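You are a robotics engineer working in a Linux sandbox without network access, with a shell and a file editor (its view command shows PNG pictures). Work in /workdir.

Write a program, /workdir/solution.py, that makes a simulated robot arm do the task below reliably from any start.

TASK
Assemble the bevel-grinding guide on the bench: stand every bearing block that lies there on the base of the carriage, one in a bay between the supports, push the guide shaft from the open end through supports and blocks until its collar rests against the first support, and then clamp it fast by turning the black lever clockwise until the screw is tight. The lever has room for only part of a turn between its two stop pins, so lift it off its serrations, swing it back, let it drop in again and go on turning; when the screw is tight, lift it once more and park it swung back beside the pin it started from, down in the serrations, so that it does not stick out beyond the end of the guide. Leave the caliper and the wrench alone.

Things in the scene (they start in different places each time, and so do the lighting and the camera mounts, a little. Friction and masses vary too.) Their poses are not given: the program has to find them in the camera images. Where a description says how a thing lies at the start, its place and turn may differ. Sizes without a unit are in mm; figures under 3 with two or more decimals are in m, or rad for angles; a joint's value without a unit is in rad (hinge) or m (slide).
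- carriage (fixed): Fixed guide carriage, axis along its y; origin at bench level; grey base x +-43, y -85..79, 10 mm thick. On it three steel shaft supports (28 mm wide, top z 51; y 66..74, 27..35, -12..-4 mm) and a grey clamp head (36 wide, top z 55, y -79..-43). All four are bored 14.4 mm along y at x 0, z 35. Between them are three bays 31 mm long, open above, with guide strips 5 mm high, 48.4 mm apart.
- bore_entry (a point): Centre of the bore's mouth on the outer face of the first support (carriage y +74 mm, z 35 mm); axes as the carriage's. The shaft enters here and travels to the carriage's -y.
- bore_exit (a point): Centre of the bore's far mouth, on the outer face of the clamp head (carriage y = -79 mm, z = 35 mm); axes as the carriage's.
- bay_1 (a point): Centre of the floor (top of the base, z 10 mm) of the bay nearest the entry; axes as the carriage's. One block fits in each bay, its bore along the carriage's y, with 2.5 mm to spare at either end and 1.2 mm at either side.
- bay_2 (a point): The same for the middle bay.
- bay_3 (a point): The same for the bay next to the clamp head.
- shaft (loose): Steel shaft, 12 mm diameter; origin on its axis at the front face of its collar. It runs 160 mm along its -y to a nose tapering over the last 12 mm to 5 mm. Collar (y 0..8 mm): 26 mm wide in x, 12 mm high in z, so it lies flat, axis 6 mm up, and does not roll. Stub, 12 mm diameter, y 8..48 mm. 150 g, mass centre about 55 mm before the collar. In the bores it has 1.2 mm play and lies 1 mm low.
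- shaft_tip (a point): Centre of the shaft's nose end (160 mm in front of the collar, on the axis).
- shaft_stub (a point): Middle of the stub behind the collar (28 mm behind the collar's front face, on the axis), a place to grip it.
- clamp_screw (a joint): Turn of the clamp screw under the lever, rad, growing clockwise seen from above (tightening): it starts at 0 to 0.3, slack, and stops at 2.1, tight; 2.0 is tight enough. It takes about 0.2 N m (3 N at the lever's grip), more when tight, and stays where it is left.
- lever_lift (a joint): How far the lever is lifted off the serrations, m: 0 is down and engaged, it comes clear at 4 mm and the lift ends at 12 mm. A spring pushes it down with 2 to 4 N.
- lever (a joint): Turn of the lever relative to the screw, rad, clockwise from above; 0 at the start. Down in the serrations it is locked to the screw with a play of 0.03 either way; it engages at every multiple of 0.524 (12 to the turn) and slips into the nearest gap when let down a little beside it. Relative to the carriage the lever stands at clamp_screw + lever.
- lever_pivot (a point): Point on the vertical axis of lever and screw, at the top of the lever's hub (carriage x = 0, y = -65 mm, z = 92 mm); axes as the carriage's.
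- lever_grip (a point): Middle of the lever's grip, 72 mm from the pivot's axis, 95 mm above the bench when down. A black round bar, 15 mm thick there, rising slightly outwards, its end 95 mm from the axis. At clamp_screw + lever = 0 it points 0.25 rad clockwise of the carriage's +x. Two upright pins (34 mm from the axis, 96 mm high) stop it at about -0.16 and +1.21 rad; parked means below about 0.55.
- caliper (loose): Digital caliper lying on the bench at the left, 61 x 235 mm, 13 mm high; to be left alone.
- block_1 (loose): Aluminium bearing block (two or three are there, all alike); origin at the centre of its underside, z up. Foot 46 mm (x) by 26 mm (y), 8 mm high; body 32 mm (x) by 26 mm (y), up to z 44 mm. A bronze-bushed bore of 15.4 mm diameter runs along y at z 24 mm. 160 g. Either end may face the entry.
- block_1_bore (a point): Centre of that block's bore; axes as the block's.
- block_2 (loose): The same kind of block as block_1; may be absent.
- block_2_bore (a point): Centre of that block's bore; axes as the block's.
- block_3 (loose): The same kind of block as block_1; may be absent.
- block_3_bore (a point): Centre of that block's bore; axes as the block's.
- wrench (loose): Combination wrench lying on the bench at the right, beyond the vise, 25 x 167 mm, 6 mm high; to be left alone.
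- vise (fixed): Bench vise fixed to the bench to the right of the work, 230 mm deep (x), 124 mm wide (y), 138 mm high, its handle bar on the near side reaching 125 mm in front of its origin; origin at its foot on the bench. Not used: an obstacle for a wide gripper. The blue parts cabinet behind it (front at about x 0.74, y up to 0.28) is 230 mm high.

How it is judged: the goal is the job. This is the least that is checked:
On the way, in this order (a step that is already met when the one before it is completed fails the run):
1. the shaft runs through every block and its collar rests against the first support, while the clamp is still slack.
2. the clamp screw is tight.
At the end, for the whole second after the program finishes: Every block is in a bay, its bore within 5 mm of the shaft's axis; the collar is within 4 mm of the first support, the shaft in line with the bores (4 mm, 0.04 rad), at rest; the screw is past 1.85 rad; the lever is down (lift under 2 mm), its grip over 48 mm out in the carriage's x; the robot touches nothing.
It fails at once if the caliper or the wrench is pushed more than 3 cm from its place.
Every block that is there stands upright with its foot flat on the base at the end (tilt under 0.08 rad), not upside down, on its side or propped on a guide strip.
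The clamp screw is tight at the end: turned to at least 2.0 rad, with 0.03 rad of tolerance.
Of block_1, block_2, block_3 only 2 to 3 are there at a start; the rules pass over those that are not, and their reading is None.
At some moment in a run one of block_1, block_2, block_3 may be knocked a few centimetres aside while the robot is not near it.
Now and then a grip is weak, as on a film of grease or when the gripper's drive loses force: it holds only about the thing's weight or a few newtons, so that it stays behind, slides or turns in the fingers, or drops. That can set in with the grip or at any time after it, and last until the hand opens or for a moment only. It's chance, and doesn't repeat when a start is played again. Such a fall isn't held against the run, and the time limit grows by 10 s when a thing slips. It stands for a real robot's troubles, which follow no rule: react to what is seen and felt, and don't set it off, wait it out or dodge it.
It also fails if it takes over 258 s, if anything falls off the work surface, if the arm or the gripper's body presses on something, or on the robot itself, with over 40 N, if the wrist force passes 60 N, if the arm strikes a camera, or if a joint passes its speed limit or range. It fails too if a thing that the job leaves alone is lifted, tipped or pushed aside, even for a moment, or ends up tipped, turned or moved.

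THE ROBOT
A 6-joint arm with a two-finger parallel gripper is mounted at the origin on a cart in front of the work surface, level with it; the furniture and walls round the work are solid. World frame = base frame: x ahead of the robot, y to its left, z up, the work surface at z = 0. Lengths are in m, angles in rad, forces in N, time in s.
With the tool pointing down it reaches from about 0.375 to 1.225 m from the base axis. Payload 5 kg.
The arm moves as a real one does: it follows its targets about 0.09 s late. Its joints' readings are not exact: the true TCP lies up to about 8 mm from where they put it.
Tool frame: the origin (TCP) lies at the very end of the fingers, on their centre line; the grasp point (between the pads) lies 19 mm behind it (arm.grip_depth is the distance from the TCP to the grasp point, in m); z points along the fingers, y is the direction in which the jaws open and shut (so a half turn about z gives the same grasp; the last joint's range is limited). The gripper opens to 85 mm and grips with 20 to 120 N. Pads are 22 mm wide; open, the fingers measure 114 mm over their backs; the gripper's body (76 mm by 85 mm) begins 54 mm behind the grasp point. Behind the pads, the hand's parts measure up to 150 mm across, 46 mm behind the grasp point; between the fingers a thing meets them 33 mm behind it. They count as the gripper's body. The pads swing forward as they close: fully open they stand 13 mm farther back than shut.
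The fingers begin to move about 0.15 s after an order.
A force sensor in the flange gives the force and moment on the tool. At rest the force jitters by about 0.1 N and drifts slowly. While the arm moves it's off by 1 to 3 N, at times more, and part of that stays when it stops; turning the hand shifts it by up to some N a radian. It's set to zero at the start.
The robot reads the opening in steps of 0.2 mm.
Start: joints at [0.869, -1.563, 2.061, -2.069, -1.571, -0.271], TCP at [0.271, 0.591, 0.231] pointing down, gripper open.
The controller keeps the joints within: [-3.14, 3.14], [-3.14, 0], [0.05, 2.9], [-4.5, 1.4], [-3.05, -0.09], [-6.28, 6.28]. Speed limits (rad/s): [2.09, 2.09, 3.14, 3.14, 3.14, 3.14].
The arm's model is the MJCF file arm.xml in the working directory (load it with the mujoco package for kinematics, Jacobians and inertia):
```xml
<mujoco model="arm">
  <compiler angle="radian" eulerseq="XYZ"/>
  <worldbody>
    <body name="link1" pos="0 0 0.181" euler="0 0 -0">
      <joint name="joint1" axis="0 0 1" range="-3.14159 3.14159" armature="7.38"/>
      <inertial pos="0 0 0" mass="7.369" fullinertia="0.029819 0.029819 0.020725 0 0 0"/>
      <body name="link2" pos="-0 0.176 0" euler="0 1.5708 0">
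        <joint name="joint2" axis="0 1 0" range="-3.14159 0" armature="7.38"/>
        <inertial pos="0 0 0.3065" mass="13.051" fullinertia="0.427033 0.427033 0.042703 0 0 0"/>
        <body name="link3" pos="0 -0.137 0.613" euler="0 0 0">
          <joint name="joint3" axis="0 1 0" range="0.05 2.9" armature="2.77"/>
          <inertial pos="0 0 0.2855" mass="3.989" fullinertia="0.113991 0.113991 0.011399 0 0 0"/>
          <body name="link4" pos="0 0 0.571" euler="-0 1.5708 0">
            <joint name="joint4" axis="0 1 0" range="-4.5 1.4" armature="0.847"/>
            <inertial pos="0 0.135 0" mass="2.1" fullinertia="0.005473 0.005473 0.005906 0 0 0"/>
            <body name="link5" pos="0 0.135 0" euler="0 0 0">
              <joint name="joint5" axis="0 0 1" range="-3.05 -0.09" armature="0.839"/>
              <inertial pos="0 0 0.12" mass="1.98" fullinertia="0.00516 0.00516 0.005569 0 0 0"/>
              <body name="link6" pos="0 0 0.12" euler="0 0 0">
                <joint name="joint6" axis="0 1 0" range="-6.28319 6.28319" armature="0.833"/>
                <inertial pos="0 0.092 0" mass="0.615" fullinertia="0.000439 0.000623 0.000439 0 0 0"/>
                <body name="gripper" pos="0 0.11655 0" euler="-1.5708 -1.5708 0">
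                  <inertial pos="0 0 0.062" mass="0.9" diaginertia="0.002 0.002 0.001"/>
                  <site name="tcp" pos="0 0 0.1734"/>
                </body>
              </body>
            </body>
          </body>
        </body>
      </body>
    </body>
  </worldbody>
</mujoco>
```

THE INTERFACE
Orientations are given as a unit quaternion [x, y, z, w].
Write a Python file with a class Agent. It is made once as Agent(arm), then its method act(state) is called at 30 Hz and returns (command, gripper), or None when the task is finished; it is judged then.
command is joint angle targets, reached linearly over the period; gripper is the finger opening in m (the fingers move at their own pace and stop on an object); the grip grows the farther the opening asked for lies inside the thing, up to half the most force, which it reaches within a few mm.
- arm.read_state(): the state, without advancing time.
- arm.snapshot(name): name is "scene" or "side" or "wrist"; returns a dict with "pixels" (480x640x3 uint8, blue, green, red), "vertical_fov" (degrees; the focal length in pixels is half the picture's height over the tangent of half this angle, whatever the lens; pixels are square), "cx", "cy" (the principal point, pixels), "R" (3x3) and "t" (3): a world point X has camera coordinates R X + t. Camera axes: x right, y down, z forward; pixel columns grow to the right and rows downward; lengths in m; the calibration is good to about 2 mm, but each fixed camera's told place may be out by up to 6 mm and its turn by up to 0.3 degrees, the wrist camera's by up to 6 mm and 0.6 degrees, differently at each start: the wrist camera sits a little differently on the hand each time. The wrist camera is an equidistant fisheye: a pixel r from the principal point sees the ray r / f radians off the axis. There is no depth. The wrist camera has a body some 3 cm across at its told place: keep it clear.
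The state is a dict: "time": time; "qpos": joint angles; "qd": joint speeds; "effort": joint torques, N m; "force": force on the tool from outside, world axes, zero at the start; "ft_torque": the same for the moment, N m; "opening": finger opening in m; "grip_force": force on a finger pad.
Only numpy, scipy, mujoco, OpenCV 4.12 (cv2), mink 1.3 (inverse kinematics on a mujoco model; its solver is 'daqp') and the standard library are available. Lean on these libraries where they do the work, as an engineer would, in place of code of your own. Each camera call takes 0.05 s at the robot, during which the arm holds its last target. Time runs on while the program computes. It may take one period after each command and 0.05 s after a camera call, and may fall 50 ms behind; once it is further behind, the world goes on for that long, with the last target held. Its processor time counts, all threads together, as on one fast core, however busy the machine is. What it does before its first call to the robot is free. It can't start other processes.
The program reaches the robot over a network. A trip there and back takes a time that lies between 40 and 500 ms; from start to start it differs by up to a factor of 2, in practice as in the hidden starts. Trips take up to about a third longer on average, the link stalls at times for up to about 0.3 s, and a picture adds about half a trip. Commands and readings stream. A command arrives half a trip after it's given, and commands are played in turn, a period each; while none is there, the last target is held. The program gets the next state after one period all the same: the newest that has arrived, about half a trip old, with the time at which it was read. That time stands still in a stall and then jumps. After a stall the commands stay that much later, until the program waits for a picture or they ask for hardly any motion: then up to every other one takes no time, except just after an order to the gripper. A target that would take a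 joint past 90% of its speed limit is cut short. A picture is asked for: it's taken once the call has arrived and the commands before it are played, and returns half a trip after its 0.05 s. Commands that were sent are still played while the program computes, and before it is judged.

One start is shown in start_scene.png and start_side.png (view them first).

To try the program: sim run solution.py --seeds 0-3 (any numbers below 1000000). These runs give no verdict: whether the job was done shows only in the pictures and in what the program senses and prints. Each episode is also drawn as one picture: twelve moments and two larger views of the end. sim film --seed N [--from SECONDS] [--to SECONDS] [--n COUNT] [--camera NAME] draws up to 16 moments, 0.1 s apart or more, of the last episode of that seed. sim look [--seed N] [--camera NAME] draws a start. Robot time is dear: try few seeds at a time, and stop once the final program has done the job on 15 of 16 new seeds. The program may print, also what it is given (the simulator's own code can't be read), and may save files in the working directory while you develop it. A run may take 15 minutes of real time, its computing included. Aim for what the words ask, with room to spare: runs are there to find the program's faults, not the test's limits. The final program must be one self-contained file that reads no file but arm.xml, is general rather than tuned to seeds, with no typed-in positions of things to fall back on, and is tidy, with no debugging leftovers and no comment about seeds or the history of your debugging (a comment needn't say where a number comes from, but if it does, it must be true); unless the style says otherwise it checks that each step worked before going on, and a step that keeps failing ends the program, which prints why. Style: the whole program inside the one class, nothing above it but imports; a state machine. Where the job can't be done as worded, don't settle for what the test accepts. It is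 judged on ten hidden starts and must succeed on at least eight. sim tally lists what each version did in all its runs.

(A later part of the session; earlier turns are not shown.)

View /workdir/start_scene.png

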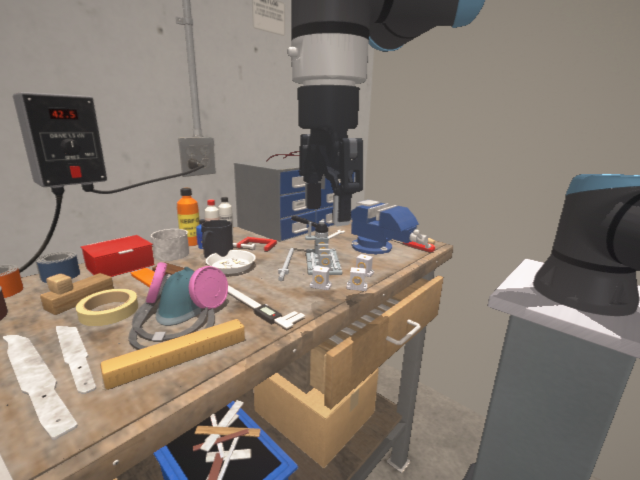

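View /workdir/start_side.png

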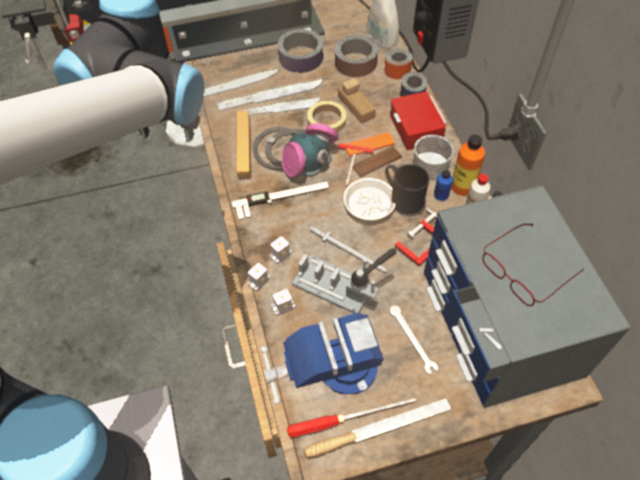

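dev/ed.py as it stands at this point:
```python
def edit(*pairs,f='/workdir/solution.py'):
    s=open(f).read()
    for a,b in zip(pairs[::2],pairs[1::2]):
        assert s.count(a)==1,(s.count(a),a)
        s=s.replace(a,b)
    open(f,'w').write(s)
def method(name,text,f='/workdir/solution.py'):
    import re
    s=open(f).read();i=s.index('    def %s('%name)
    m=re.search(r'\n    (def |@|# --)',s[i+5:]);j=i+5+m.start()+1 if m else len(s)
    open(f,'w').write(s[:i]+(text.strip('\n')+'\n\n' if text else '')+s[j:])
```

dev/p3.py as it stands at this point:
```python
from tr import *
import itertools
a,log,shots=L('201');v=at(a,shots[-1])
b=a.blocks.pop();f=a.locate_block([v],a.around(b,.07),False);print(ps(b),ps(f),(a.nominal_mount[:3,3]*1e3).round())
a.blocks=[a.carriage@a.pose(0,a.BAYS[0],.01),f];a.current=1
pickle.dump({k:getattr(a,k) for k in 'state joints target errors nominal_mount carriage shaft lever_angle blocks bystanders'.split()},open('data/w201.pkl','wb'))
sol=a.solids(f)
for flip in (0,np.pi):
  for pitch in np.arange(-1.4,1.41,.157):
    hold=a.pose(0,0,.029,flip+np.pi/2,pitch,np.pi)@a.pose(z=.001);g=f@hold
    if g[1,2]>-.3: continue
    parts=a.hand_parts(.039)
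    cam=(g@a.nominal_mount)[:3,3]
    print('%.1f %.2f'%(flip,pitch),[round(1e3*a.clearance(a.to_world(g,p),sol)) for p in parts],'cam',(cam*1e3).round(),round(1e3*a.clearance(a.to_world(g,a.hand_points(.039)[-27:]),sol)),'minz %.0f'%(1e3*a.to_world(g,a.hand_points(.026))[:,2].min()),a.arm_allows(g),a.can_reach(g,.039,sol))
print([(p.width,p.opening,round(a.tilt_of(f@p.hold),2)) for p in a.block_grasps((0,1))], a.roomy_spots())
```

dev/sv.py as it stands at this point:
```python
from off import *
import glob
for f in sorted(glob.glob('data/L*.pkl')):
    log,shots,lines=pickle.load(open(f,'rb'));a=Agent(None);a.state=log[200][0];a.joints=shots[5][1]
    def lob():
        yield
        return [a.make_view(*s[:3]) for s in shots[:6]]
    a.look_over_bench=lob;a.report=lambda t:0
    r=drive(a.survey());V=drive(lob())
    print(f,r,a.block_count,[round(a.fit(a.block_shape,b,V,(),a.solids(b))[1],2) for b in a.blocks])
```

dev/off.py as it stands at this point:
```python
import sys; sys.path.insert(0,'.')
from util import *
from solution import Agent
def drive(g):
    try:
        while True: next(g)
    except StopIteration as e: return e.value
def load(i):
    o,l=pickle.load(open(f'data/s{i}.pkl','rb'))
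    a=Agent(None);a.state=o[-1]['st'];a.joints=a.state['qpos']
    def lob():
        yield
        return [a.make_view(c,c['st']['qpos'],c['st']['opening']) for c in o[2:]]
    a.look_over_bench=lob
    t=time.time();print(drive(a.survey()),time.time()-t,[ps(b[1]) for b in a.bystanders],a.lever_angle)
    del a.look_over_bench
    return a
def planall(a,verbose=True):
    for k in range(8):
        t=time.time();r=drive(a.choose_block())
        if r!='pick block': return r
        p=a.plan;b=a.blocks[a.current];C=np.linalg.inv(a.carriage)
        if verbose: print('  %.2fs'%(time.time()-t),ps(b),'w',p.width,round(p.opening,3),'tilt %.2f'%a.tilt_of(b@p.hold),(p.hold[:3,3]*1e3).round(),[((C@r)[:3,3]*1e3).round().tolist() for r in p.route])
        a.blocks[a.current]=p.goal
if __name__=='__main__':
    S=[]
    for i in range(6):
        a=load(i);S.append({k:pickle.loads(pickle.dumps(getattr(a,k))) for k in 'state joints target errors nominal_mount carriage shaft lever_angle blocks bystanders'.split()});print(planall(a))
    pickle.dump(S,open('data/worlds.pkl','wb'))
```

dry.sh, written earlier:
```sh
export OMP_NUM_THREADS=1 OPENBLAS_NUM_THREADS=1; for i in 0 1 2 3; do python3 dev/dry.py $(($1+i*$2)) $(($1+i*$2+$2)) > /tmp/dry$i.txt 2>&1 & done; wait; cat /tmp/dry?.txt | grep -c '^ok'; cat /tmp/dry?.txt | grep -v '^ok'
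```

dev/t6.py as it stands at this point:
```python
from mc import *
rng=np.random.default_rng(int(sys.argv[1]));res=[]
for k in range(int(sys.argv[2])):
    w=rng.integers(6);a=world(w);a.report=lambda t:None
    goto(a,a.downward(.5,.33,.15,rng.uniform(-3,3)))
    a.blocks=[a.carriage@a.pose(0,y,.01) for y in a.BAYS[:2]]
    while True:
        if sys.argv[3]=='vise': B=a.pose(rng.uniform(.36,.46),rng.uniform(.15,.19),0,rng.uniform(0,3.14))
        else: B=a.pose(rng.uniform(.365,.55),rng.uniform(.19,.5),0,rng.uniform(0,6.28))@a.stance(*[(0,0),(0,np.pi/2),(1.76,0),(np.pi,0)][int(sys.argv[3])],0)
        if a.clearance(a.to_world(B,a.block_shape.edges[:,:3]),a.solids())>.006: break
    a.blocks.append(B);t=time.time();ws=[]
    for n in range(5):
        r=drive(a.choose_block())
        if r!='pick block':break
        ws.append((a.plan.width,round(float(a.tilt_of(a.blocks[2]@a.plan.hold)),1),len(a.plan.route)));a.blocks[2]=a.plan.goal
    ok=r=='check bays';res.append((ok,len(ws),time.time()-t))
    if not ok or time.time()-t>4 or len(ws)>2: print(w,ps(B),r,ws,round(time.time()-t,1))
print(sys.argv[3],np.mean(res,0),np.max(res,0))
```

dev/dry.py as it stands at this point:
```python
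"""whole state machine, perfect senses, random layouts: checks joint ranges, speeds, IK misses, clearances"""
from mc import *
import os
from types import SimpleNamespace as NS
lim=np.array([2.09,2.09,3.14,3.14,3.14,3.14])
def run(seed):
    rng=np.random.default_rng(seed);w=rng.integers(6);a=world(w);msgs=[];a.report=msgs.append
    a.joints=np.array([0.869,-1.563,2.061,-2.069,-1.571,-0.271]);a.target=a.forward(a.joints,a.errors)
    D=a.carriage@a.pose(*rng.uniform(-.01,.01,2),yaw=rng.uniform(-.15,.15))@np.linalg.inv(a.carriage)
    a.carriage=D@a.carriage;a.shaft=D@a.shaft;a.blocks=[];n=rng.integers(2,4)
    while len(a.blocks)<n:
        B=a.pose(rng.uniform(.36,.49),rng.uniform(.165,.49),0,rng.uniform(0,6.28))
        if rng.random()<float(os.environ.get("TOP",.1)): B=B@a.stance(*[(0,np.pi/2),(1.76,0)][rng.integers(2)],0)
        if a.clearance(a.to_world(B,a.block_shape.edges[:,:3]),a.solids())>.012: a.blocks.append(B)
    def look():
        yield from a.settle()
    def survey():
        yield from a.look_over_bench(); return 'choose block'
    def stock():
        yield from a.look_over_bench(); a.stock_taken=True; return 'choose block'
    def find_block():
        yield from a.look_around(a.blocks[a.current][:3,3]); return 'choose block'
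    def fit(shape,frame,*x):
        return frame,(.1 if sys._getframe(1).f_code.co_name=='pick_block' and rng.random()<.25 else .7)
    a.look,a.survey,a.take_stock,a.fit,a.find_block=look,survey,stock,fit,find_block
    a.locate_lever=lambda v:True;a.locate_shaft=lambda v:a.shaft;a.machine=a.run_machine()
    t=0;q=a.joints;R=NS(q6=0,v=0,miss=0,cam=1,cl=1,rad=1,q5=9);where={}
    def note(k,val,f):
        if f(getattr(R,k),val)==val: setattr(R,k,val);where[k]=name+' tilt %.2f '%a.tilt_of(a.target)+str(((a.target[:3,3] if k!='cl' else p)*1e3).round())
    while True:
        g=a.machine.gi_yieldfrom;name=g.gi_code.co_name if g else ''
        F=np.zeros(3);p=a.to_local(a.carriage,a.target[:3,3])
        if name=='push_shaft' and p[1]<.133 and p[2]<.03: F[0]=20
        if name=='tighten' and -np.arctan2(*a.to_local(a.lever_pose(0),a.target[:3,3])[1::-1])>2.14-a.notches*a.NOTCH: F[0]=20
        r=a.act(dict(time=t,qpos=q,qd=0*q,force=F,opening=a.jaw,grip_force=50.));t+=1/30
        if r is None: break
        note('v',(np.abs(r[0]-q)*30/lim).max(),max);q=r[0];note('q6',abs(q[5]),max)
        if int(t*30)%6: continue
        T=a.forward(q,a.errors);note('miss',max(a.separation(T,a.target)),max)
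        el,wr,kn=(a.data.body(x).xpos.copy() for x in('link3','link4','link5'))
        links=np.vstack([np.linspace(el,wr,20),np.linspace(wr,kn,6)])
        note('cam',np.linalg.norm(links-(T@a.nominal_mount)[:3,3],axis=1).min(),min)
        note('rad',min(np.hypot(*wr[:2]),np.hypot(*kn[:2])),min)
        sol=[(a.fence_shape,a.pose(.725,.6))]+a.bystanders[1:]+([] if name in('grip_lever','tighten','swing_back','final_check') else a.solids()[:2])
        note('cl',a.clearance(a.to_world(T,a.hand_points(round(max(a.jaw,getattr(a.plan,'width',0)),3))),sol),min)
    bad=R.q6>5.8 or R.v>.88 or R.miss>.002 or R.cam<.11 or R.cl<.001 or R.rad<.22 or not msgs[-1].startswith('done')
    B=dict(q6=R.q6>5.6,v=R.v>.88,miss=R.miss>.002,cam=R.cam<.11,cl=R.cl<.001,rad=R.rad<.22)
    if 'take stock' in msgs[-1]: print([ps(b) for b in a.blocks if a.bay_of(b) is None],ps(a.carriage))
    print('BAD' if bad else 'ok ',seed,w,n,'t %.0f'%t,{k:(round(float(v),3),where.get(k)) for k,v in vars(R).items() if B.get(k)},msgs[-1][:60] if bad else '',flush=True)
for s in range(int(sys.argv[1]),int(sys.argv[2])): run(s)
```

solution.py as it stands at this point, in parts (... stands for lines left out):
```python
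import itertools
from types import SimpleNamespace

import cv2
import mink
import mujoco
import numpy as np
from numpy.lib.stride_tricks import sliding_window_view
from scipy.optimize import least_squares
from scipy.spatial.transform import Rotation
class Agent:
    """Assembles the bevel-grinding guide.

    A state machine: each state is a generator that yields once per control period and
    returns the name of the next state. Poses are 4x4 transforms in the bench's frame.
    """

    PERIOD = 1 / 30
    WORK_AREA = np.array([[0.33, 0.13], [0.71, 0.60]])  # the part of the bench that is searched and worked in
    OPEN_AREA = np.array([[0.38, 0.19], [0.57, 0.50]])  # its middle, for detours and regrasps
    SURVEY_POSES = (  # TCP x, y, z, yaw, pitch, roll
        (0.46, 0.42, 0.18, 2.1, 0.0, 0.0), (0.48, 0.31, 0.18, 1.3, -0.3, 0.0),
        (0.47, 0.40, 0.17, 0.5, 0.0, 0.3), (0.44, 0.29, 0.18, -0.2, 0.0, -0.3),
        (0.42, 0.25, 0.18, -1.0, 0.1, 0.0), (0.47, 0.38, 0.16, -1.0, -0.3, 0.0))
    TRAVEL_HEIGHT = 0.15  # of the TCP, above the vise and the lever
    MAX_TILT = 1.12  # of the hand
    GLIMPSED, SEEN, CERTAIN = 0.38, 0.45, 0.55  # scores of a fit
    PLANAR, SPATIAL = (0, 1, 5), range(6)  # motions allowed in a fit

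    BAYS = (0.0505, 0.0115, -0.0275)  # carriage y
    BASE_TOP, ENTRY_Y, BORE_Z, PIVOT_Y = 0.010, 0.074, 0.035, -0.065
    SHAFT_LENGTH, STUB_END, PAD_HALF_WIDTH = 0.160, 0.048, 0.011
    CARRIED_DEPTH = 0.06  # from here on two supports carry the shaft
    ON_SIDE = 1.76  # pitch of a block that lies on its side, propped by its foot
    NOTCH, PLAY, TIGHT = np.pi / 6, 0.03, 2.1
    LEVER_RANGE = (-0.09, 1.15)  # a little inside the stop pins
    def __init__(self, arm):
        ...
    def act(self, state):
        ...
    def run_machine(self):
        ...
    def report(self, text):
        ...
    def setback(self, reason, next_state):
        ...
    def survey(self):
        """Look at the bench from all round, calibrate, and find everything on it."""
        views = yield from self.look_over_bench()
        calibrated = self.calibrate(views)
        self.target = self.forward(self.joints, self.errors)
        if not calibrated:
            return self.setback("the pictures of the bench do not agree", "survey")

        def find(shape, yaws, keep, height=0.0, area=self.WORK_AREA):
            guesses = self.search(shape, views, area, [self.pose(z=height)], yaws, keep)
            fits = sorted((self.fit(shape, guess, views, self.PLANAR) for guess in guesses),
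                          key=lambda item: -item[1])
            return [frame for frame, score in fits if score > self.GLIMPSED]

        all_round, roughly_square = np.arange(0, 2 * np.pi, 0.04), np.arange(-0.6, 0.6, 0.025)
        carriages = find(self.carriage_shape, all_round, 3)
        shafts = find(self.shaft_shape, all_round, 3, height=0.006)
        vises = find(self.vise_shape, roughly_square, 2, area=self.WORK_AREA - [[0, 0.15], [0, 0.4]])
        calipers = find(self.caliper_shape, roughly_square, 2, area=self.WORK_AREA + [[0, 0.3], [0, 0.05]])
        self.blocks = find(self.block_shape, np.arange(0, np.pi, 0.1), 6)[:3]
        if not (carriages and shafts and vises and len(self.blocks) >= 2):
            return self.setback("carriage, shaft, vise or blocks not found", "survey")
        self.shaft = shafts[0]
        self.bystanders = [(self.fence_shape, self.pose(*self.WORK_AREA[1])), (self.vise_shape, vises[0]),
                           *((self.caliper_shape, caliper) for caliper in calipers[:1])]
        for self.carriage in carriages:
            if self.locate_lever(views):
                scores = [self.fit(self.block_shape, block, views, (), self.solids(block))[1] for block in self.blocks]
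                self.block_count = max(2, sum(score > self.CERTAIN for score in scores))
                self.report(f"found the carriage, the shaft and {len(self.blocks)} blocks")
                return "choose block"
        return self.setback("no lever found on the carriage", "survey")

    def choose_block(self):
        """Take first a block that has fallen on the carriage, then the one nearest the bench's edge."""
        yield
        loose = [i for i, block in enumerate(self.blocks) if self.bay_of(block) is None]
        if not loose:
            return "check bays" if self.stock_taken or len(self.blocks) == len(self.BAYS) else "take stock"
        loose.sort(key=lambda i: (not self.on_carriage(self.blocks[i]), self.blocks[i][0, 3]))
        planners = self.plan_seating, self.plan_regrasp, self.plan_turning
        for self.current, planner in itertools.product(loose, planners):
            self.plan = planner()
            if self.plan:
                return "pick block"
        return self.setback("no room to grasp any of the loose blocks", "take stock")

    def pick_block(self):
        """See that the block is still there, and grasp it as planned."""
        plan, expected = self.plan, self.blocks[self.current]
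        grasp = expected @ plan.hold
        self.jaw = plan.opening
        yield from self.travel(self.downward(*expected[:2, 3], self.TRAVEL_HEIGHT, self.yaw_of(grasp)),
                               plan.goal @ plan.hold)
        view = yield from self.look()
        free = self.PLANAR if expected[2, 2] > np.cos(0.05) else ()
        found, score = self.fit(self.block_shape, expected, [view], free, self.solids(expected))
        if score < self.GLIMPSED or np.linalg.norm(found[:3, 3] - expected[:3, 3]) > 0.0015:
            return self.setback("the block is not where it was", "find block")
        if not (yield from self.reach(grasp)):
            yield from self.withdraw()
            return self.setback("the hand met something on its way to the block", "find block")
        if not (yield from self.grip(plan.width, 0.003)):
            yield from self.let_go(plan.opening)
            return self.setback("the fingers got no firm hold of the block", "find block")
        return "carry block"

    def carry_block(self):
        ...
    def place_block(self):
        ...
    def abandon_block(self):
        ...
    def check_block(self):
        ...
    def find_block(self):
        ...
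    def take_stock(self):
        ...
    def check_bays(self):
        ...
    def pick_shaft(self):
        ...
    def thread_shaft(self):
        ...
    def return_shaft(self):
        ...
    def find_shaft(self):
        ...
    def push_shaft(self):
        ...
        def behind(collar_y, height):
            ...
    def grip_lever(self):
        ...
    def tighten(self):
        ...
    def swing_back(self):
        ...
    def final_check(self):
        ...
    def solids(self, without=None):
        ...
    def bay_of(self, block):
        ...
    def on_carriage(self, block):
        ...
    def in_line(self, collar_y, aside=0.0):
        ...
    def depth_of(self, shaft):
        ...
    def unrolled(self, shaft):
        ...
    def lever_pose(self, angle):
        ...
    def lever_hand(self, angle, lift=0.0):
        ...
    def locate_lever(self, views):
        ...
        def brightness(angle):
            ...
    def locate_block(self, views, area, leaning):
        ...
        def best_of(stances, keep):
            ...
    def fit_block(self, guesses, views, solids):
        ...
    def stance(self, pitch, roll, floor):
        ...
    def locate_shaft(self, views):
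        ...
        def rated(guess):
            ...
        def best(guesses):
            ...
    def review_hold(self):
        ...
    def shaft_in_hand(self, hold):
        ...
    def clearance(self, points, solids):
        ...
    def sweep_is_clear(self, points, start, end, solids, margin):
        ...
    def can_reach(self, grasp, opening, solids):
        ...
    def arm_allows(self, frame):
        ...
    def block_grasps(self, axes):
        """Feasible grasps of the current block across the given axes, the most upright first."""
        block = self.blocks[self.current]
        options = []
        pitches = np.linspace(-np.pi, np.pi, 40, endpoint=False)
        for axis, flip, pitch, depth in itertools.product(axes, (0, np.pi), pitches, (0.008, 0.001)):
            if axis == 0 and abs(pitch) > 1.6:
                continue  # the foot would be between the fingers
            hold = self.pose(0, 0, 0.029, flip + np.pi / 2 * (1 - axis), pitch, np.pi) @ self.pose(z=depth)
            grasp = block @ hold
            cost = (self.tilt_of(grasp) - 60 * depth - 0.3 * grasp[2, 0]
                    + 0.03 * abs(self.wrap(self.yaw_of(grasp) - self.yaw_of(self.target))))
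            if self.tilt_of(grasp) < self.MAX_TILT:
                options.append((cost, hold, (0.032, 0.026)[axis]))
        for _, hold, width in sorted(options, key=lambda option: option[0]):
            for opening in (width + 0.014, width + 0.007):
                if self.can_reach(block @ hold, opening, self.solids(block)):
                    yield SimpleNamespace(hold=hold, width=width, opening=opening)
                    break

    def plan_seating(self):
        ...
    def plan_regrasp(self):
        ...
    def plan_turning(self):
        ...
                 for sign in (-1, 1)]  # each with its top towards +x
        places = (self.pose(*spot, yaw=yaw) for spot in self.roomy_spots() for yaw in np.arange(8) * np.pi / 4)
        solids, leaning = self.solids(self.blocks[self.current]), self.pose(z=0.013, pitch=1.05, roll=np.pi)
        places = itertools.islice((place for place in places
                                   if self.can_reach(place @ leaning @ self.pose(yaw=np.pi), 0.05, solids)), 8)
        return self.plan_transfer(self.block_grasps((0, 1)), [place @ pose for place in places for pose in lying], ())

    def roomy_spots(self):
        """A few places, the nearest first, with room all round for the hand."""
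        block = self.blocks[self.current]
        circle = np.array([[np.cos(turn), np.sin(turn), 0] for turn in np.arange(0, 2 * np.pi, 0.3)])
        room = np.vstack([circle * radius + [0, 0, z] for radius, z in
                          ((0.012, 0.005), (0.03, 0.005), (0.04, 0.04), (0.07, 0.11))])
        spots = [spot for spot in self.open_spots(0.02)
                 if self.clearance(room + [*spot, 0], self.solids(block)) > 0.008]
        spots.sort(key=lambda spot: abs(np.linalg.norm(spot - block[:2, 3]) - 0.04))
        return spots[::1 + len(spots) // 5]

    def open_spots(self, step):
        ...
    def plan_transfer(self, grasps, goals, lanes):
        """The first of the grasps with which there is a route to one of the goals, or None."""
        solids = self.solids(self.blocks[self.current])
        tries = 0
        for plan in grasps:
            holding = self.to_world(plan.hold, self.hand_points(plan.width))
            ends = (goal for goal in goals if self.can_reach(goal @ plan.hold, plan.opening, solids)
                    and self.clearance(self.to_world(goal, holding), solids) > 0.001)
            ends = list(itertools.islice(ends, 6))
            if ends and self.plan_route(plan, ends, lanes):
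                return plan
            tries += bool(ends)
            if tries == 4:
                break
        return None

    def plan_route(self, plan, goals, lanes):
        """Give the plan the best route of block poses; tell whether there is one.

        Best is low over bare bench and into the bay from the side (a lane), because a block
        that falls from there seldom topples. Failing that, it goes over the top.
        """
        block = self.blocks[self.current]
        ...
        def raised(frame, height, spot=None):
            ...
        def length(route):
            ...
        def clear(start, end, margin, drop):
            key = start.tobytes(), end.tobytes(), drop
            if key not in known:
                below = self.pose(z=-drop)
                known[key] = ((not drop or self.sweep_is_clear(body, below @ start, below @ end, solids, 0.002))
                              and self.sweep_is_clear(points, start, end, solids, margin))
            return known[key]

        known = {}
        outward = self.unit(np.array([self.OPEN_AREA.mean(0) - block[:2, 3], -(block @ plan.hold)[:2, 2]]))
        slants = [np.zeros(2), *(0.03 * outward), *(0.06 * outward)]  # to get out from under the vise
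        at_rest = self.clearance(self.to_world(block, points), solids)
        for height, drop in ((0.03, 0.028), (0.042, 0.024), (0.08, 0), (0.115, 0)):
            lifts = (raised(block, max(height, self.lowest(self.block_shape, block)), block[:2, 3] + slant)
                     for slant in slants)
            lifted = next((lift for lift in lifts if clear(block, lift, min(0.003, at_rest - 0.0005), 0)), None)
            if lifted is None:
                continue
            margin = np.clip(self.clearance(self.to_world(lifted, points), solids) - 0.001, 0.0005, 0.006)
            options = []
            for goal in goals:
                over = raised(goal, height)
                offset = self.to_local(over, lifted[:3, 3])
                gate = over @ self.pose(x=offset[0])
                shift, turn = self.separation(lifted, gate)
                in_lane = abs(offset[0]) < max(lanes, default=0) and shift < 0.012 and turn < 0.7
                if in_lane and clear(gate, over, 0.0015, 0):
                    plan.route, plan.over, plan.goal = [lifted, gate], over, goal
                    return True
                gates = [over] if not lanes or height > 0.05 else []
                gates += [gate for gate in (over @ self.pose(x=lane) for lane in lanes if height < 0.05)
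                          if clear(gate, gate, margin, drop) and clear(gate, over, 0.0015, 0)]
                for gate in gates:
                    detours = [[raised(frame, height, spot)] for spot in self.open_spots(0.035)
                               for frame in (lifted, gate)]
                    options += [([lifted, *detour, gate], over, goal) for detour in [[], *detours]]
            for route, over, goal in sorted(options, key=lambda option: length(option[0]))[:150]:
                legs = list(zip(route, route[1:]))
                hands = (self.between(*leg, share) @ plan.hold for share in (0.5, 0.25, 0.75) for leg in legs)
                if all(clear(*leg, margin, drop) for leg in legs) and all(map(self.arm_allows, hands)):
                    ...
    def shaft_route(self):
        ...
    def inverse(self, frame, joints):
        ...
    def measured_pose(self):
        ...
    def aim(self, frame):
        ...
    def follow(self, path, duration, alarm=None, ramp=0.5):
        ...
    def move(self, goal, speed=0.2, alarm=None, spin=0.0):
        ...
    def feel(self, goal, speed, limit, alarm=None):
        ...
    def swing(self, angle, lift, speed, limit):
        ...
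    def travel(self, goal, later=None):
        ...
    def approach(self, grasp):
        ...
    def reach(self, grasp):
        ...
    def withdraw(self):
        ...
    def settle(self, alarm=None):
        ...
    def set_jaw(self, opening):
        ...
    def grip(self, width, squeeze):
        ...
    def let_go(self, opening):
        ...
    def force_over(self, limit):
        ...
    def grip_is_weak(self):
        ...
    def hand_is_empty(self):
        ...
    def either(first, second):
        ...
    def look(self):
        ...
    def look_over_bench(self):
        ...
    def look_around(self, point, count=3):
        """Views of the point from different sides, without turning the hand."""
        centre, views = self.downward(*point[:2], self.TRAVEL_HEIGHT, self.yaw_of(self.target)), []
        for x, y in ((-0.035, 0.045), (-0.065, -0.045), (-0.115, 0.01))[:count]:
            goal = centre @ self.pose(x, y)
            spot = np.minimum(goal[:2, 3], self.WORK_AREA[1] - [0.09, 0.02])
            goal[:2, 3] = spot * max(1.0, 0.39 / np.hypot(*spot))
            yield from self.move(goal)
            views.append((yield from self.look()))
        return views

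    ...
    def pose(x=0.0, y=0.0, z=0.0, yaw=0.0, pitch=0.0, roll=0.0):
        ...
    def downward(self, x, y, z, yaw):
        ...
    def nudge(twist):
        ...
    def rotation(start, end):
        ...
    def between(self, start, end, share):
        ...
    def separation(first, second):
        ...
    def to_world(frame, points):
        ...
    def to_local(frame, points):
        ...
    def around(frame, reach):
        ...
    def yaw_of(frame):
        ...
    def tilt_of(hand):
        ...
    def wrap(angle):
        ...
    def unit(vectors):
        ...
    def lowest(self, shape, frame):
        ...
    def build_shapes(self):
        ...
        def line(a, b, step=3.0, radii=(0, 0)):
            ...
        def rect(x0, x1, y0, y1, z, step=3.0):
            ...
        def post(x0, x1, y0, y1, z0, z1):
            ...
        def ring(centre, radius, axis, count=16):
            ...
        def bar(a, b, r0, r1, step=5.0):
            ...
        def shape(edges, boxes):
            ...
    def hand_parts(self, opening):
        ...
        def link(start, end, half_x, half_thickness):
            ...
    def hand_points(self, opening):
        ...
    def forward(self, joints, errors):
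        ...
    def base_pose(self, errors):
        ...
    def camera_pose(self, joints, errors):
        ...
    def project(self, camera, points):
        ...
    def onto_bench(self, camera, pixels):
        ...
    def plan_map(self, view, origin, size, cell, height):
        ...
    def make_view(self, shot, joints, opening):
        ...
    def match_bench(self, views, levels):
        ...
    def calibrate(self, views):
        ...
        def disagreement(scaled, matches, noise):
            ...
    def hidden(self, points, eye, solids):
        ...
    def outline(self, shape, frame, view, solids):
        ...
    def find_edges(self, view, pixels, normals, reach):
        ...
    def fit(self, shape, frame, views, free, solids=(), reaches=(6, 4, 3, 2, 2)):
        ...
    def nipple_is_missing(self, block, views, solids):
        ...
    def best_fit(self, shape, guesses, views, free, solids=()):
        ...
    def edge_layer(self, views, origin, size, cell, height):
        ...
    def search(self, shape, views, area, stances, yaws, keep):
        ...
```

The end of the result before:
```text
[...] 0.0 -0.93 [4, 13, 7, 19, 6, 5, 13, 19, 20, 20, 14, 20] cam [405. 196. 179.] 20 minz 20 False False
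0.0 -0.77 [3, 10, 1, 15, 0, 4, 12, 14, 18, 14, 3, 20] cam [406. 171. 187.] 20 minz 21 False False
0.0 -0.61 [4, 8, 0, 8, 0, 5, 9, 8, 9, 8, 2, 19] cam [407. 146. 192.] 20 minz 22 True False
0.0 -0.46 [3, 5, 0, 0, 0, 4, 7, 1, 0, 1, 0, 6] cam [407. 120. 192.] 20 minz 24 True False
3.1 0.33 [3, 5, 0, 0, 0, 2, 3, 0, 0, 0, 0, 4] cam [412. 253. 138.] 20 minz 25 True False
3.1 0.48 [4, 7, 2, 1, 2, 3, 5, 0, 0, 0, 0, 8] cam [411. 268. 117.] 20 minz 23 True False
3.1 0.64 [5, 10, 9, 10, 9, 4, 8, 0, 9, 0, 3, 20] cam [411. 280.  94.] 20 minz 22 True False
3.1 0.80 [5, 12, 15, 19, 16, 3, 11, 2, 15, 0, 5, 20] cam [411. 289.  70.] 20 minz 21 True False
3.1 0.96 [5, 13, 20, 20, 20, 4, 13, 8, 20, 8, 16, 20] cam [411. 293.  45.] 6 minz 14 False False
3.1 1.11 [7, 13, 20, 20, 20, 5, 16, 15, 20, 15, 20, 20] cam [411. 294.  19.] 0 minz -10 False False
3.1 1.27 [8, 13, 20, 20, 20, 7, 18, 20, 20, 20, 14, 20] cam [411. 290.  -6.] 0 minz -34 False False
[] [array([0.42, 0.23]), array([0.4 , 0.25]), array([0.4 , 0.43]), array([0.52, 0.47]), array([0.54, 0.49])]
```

```bash
cd /workdir && export OMP_NUM_THREADS=1 OPENBLAS_NUM_THREADS=1; python3 - <<'E'
s=open('dev/t6.py').read()
s=s.replace("        else: B=a.pose(rng.uniform(.365","        elif sys.argv[3]=='deep': B=a.pose(rng.uniform(.36,.47),rng.uniform(.122,.155),0,rng.uniform(0,3.14))\n        else: B=a.pose(rng.uniform(.365").replace("a.solids())>.006: break","a.solids())>(.006 if sys.argv[3]!='deep' else .0005): break")
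open('dev/t6.py','w').write(s)
E
for i in 1 2 3 4; do python3 dev/t6.py $i 20 deep | tail -1 & done; wait
cd dev; python3 - <<'E'
from ed import *
edit("pitches = np.linspace(-np.pi, np.pi, 40, endpoint=False)","pitches = np.linspace(-np.pi, np.pi, 60, endpoint=False)",
"(0.008, 0.001)):","(0.008, 0.001, -0.005)):")
E
cd ..; for i in 1 2 3 4; do python3 dev/t6.py $i 20 deep > /tmp/t$i.txt & done; wait; cat /tmp/t[1-4].txt; python3 dev/p3.py | tail -1
```

```text
deep [0.75 1.3  0.74] [1.   2.   1.46]
deep [0.9  1.55 0.78] [1.   2.   1.73]
deep [0.85 1.6  0.84] [1.   2.   1.44]
deep [0.7  1.15 1.37] [ 1.    2.   11.98]
0 [439.2 149.6   0. ][50.71  0.    0.  ] take stock [] 1.5
2 [426.6 150.4   0. ][131.76   0.     0.  ] take stock [] 1.3
deep [0.9  1.65 1.07] [1.   2.   1.98]
1 [398.1 138.9   0. ][160.34   0.     0.  ] check bays [(0.032, 0.7, 3)] 4.5
2 [410.2 151.6   0. ][150.26   0.     0.  ] check bays [(0.032, 0.6, 2)] 9.5
5 [433.6 151.8   0. ][155.98   0.     0.  ] take stock [] 1.2
0 [421.5 145.6   0. ][34.65  0.    0.  ] take stock [] 1.3
4 [428.9 144.9   0. ][160.37   0.     0.  ] take stock [] 1.8
deep [0.85 1.4  1.71] [1.   2.   9.49]
4 [441.2 153.6   0. ][51.13  0.    0.  ] take stock [] 1.4
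5 [428.6 142.    0. ][174.61   0.     0.  ] take stock [] 1.5
0 [404.5 144.    0. ][59.88  0.    0.  ] check bays [(0.026, 0.8, 2), (0.032, 0.0, 2)] 12.3
5 [402.  143.8   0. ][29.05  0.    0.  ] take stock [] 1.7
2 [378.5 142.3   0. ][162.26   0.     0.  ] check bays [(0.032, 0.6, 2)] 8.6
deep [0.85 1.45 2.29] [ 1.    2.   12.26]
4 [412.7 147.    0. ][157.34   0.     0.  ] check bays [(0.032, 0.6, 2)] 11.9
deep [1.   1.7  1.52] [ 1.    2.   11.89]
[(0.032, 0.046, np.float64(0.84)), (0.032, 0.046, np.float64(0.84)), (0.032, 0.046, np.float64(0.84))] [array([0.42, 0.23]), array([0.4 , 0.25]), array([0.4 , 0.43]), array([0.52, 0.47]), array([0.54, 0.49])]
```

```bash
cd /workdir/dev && python3 - <<'E'
from ed import *
edit("if all(clear(*leg, margin, drop) for leg in legs) and all(map(self.arm_allows, hands)):","if all(map(self.arm_allows, hands)) and all(clear(*leg, margin, drop) for leg in legs):",
'''            goal = centre @ self.pose(x, y)
            spot = np.minimum(goal[:2, 3], self.WORK_AREA[1] - [0.09, 0.02])
            goal[:2, 3] = spot * max(1.0, 0.39 / np.hypot(*spot))
            yield from self.move(goal)
            views.append((yield from self.look()))
        return views
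''','''            yield from self.move(self.viewpoint(centre @ self.pose(x, y)))
            views.append((yield from self.look()))
        return views

    def viewpoint(self, frame):
        """The pose, shifted so that it is within reach, clear of the clutter, and sees under the vise's jaw."""
        aside = max(0.0, self.OPEN_AREA[0, 1] + 0.04 - (frame @ self.nominal_mount)[1, 3])
        spot = np.minimum(frame[:2, 3] + [0, aside], self.WORK_AREA[1] - [0.09, 0.02])
        return self.pose(*spot * max(1.0, 0.39 / np.hypot(*spot)) - frame[:2, 3]) @ frame
''',
'''        yield from self.travel(self.downward(*expected[:2, 3], self.TRAVEL_HEIGHT, self.yaw_of(grasp)),
                               plan.goal @ plan.hold)
''','''        above = self.downward(*expected[:2, 3], self.TRAVEL_HEIGHT, self.yaw_of(grasp))
        yield from self.travel(self.viewpoint(above), plan.goal @ plan.hold)
''',
"[[0.33, 0.13], [0.71, 0.60]]","[[0.33, 0.115], [0.71, 0.60]]",
"self.WORK_AREA - [[0, 0.15], [0, 0.4]]","self.WORK_AREA - [[0, 0.135], [0, 0.4]]",
"self.WORK_AREA + [[0, 0.3], [0, 0.05]]","self.WORK_AREA + [[0, 0.315], [0, 0.05]]",
"def find(shape, yaws, keep, height=0.0, area=self.WORK_AREA):","def find(shape, yaws, keep, height=0.0, area=self.WORK_AREA, solids=()):",
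"self.fit(shape, guess, views, self.PLANAR) for guess","self.fit(shape, guess, views, self.PLANAR, solids) for guess",
'''        self.blocks = find(self.block_shape, np.arange(0, np.pi, 0.1), 6)[:3]
''','''        self.bystanders = [(self.fence_shape, self.pose(*self.WORK_AREA[1])),
                           *((self.vise_shape, vise) for vise in vises[:1]),
                           *((self.caliper_shape, caliper) for caliper in calipers[:1])]
        self.blocks = find(self.block_shape, np.arange(0, np.pi, 0.1), 6, solids=self.bystanders)[:3]
''',
'''        self.bystanders = [(self.fence_shape, self.pose(*self.WORK_AREA[1])), (self.vise_shape, vises[0]),
                           *((self.caliper_shape, caliper) for caliper in calipers[:1])]
''','')
E
cd ..; export OMP_NUM_THREADS=1 OPENBLAS_NUM_THREADS=1; awk 'length>120{print FILENAME": "FNR}' solution.py
python3 - <<'E'
s=open('dev/dry.py').read()
s=s.replace("        if rng.random()<float(","        if os.environ.get('DEEP') and not a.blocks: B=a.pose(rng.uniform(.36,.45),rng.uniform(.122,.175),0,rng.uniform(0,3.14))\n        if rng.random()<float(").replace("a.solids())>.012:","a.solids())>(.012 if B[1,3]>.165 else .0005):")
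open('dev/dry.py','w').write(s)
E
python3 dev/sv.py > /tmp/sv.txt & DEEP=1 TOP=0 bash dev/dry.sh 2000 30; wait; cat /tmp/sv.txt | sed 's/np.float64//g'
```

```text
109
BAD 2010 4 2 t 109 {'cam': (0.107, 'carry_block tilt 0.73 [456. 270.  58.]')} done: the lever is parked at 0.01 rad, lift 0.0 mm
BAD 2027 3 2 t 103 {'cl': (0.001, 'pick_block tilt 0.63 [-199.   -8.   26.]')} done: the lever is parked at 0.01 rad, lift 0.0 mm
['[410.5 143.9   0. ][140.7   0.    0. ]'] [506.3 307.1   0. ][51.22  0.    0.  ]
BAD 2033 5 2 t 55 {} giving up: 'take stock' was tried 4 times and the job does n
['[425.9 151.9   0. ][43.03  0.    0.  ]'] [497.2 305.2   0. ][43.07  0.    0.  ]
BAD 2037 5 3 t 68 {} giving up: 'take stock' was tried 4 times and the job does n
BAD 2057 3 3 t 119 {'cam': (0.105, 'pick_block tilt 0.82 [363. 303. 150.]')} done: the lever is parked at 0.01 rad, lift 0.0 mm
['[418.2 142.9   0. ][127.65   0.     0.  ]'] [494.1 336.1   0. ][39.69  0.    0.  ]
BAD 2082 0 2 t 58 {} giving up: 'take stock' was tried 4 times and the job does n
BAD 2084 3 3 t 119 {'cam': (0.107, 'carry_block tilt 0.73 [515. 402.  75.]')} done: the lever is parked at 0.01 rad, lift 0.0 mm
BAD 2092 5 3 t 111 {'cl': (0.0, 'carry_block tilt 0.84 [-186.  -18.   33.]')} done: the lever is parked at 0.01 rad, lift 0.0 mm
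['[426.7 145.3   0. ][71.43  0.    0.  ]'] [485.6 339.7   0. ][46.9  0.   0. ]
BAD 2102 0 2 t 59 {} giving up: 'take stock' was tried 4 times and the job does n
BAD 2115 2 2 t 122 {'cam': (0.107, 'carry_block tilt 0.73 [474. 207.  53.]')} done: the lever is parked at 0.01 rad, lift 0.0 mm
['[435.6 148.5   0. ][68.45  0.    0.  ]'] [504.5 340.6   0. ][59.52  0.    0.  ]
BAD 2117 1 2 t 55 {} giving up: 'take stock' was tried 4 times and the job does n
data/L0.pkl choose block 2 [(0.73), (0.65)]
data/L0b.pkl choose block 2 [(0.73), (0.65)]
data/L1.pkl choose block 2 [(0.76), (0.7)]
data/L1b.pkl choose block 2 [(0.76), (0.7)]
data/L2.pkl choose block 3 [(0.73), (0.7), (0.71)]
data/L201.pkl choose block 2 [(0.71), (0.49)]
data/L23.pkl choose block 2 [(0.71), (0.66)]
data/L2a.pkl choose block 3 [(0.73), (0.7), (0.71)]
data/L3.pkl choose block 3 [(0.68), (0.66), (0.65)]
data/L3a.pkl choose block 3 [(0.68), (0.66), (0.65)]
data/L4.pkl choose block 3 [(0.74), (0.72), (0.72)]
data/L4a.pkl choose block 3 [(0.74), (0.72), (0.72)]
data/L4b.pkl choose block 3 [(0.74), (0.72), (0.72)]
data/L4c.pkl choose block 3 [(0.74), (0.72), (0.72)]
data/L5.pkl choose block 2 [(0.74), (0.74)]
data/L5b.pkl choose block 2 [(0.74), (0.74)]
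data/L6.pkl choose block 3 [(0.76), (0.74), (0.68)]
data/L8.pkl choose block 3 [(0.73), (0.72), (0.69)]
```

```bash
cd /workdir && md5sum solution.py && sim run solution.py --seeds 201,300-302 | tee final3.txt; sim tally | tail -1
```

```text
391a140f0464a3b456228d812ce05e8f  solution.py
seed 201: ran (253.01 s, 172.55 s of it while the program computed)
  peaks (forces smoothed over 0.04 s; joint_speed as a share of its limit): {'wrist_N': 9.1, 'joint_speed': 0.76}
  printed:
       9.6 s  found the carriage, the shaft and 2 blocks
      31.2 s  a block stands in bay 1
      34.9 s  the block is not where it was
      37.7 s  the block is not near where it was
      55.3 s  2 blocks are to be seen in all
      56.6 s  no room to grasp any of the loose blocks
     111.4 s  2 blocks are to be seen in all
     113.3 s  no room to grasp any of the loose blocks
     172.8 s  2 blocks are to be seen in all
     174.7 s  no room to grasp any of the loose blocks
     221.1 s  2 blocks are to be seen in all
     222.4 s  no room to grasp any of the loose blocks
     222.4 s  giving up: 'take stock' was tried 4 times and the job does not get on
seed 300: ran (130.27 s, 4.77 s of it while the program computed)
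  peaks (forces smoothed over 0.04 s; joint_speed as a share of its limit): {'wrist_N': 14.36, 'joint_speed': 0.79}
  printed:
       9.6 s  found the carriage, the shaft and 2 blocks
      25.4 s  a block stands in bay 1
      39.4 s  a block stands in bay 2
      50.3 s  2 blocks are to be seen in all
      87.8 s  the shaft is home
     100.4 s  the lever is at the far pin
     111.9 s  the screw is tight with the lever at 1.11 rad
     120.7 s  the screw is tight with the lever at 0.06 rad
     128.9 s  done: the lever is parked at 0.00 rad, lift -0.4 mm
seed 301: ran (131.32 s, 4.56 s of it while the program computed)
  peaks (forces smoothed over 0.04 s; joint_speed as a share of its limit): {'wrist_N': 13.35, 'joint_speed': 0.79}
  printed:
       9.4 s  found the carriage, the shaft and 2 blocks
      26.8 s  a block stands in bay 1
      42.2 s  a block stands in bay 2
      52.8 s  2 blocks are to be seen in all
      89.2 s  the shaft is home
     101.4 s  the lever is at the far pin
     113.1 s  the screw is tight with the lever at 1.12 rad
     122.0 s  the screw is tight with the lever at 0.07 rad
     130.0 s  done: the lever is parked at 0.00 rad, lift -0.4 mm
seed 302: ran (158.93 s, 8.05 s of it while the program computed)
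  peaks (forces smoothed over 0.04 s; joint_speed as a share of its limit): {'wrist_N': 13.09, 'joint_speed': 0.79}
  printed:
       9.7 s  found the carriage, the shaft and 2 blocks
      28.7 s  a block stands in bay 1
      34.6 s  the block has slipped in the fingers
      39.1 s  found the block again, tilted 0.00 rad
      47.0 s  the block has slipped in the fingers
      56.1 s  found the block again, tilted 0.00 rad
      69.3 s  a block stands in bay 2
      80.1 s  2 blocks are to be seen in all
     116.9 s  the shaft is home
     129.6 s  the lever is at the far pin
     141.0 s  the screw is tight with the lever at 1.11 rad
     149.5 s  the screw is tight with the lever at 0.06 rad
     157.6 s  done: the lever is parked at 0.00 rad, lift -0.6 mm
seed 201 drawn, picture: /workdir/pics/film_51_201.png
seed 300 drawn, picture: /workdir/pics/film_51_300.png
seed 301 drawn, picture: /workdir/pics/film_51_301.png
seed 302 drawn, picture: /workdir/pics/film_51_302.png
4 run
version 16, solution.py as it stands: 4 runs, on seeds 201,300-302; peak wrist force 14 N, highest fall 0 mm, largest shift of a thing to be left alone 0 mm
```

```bash
cd /workdir && sim film --seed 201 --from 34.6 --to 37.7 --n 4 --camera wrist; cat > dev/p4.py <<'E'
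from off import *
a=Agent(None);a.__dict__.update(pickle.load(open('data/w201.pkl','rb')));a.current=1
for pl in (a.plan_seating,a.plan_regrasp):
    t=time.time();p=pl();print(pl.__name__,p is not None,time.time()-t)
b=a.blocks[1];sol=a.solids(b);body=a.block_shape.edges[::2,:3]
for p in a.block_grasps((0,1)):
    pts=np.vstack([body,a.to_world(p.hold,a.hand_points(p.width))])
    print(a.tilt_of(b@p.hold),(b@p.hold@a.nominal_mount)[:3,3],a.clearance(a.to_world(b,pts),sol),[a.sweep_is_clear(pts,b,a.pose(0,y,.03)@b,sol,0.0001) for y in (0,.03,.06)],[round(a.clearance(a.to_world(a.pose(0,y,.03)@b,pts),sol),4) for y in (0,.03,.06)])
E
python3 dev/p4.py
```

View /workdir/pics/film_51_201.png

```text
picture: /workdir/pics/part_10_201.png
plan_seating False 0.5644702911376953
plan_regrasp False 53.638715505599976
0.8377580409572781 [0.41 0.28 0.06] 0.0 [False, False, False] [np.float64(0.0), np.float64(0.0149), np.float64(0.0041)]
0.8377580409572781 [0.41 0.29 0.06] 0.0 [False, False, False] [np.float64(0.0), np.float64(0.0149), np.float64(0.0088)]
0.8377580409572781 [0.41 0.29 0.07] 0.0 [False, False, False] [np.float64(0.0), np.float64(0.0149), np.float64(0.0128)]
```

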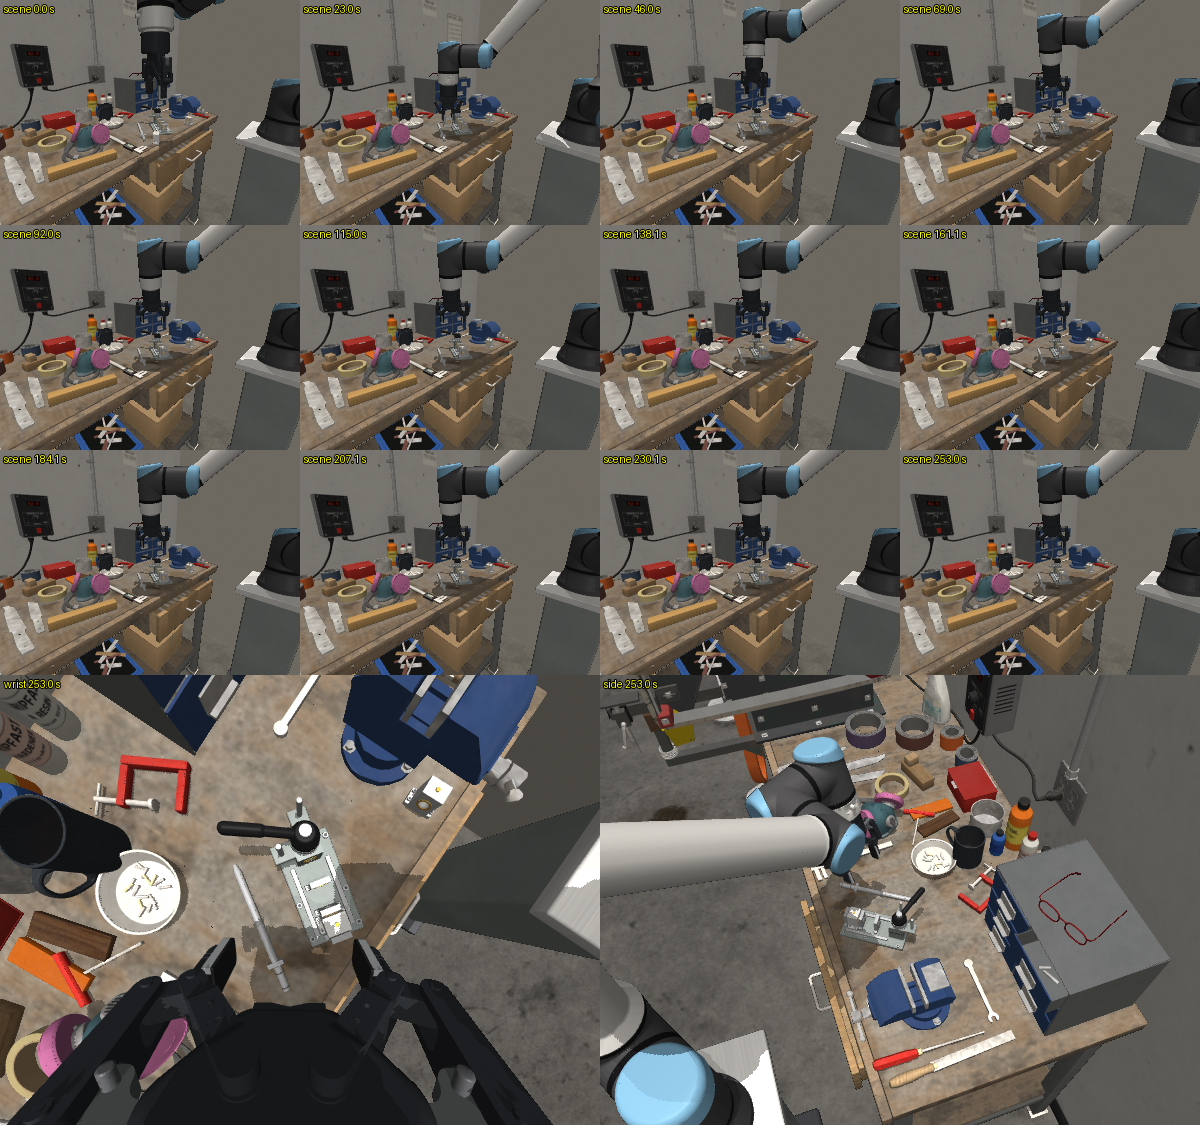

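View /workdir/pics/part_10_201.png

```bash
cd /workdir/dev && python3 - <<'E'
from ed import *
edit("import itertools\n","import itertools\nimport time\n",
"    MAX_TILT = 1.12  # of the hand\n","    MAX_TILT = 1.12  # of the hand\n    PLANNING_TIME = 4.0  # for each kind of plan\n",
"self.plan_seating, self.plan_regrasp, self.plan_turning","self.plan_seating, self.plan_regrasp, self.plan_turning, self.plan_pulling",
'''    def roomy_spots(self):''','''    def plan_pulling(self):
        """A grasp and a route that draw a hemmed-in block a little way towards open bench, or None."""
        block = self.blocks[self.current]
        x, y = self.OPEN_AREA.mean(0) - block[:2, 3]
        level = self.pose(*-block[:2, 3], -self.lowest(self.block_shape, block)) @ block
        spots = [block[:2, 3] + way * self.pose(yaw=np.arctan2(y, x) + veer)[:2, 0]
                 for way in (0.07, 0.05, 0.035) for veer in (0, 0.4, -0.4, 0.8, -0.8)]
        goals = [self.pose(*spot, yaw=turn) @ level for spot in spots if spot[0] > self.OPEN_AREA[0, 0]
                 for turn in (0, 0.4, -0.4)]
        goals = [goal for goal in goals
                 if self.clearance(self.to_world(goal, self.block_shape.edges[:, :3]), self.solids(block)) > 0.012]
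        return self.plan_transfer(self.block_grasps((0, 1)), goals, ())

    def roomy_spots(self):''',
'''        tries = 0
''','''        tries, deadline = 0, time.process_time() + self.PLANNING_TIME
''',
"self.plan_route(plan, ends, lanes):","self.plan_route(plan, ends, lanes, deadline):",
"            if tries == 4:","            if tries == 4 or time.process_time() > deadline:",
"def plan_route(self, plan, goals, lanes):","def plan_route(self, plan, goals, lanes, deadline):",
'''            for route, over, goal in sorted(options, key=lambda option: length(option[0]))[:150]:
''','''            options.sort(key=lambda option: length(option[0]))
            for rank, (route, over, goal) in enumerate(options[:150]):
                if rank > 5 and time.process_time() > deadline:
                    break
''')
E
cd ..; cat > dev/p4.py <<'E'
from off import *
rng=np.random.default_rng(0)
for k in range(5):
    a=Agent(None);a.__dict__.update(pickle.load(open('data/w201.pkl','rb')));a.blocks[1]=a.blocks[1]@a.pose(*rng.normal(0,.001,2)*(k>0))
    print(planall(a))
E
python3 dev/p4.py
```

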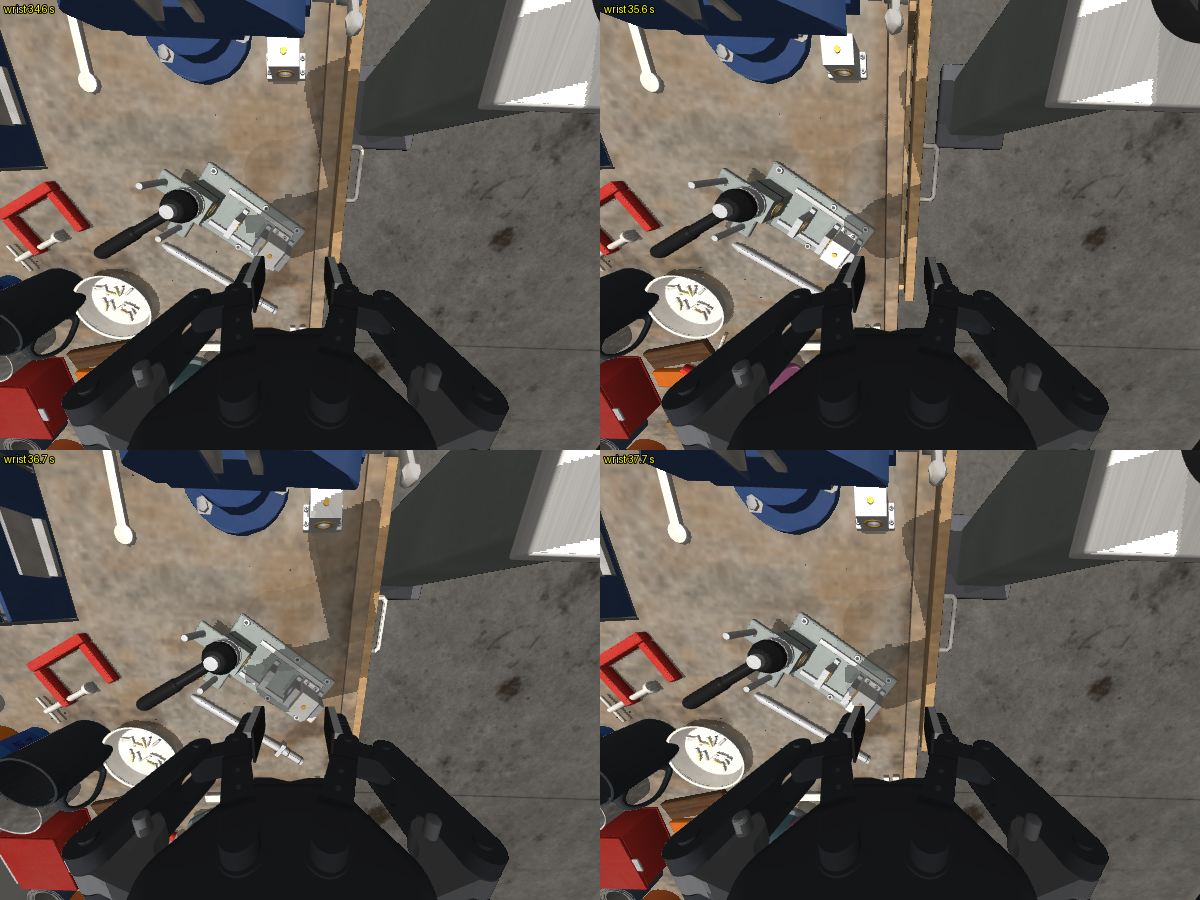

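```text
   9.5 s  no room to grasp any of the loose blocks
take stock
   9.5 s  no room to grasp any of the loose blocks
take stock
   9.5 s  no room to grasp any of the loose blocks
take stock
   9.5 s  no room to grasp any of the loose blocks
take stock
   9.5 s  no room to grasp any of the loose blocks
take stock
```

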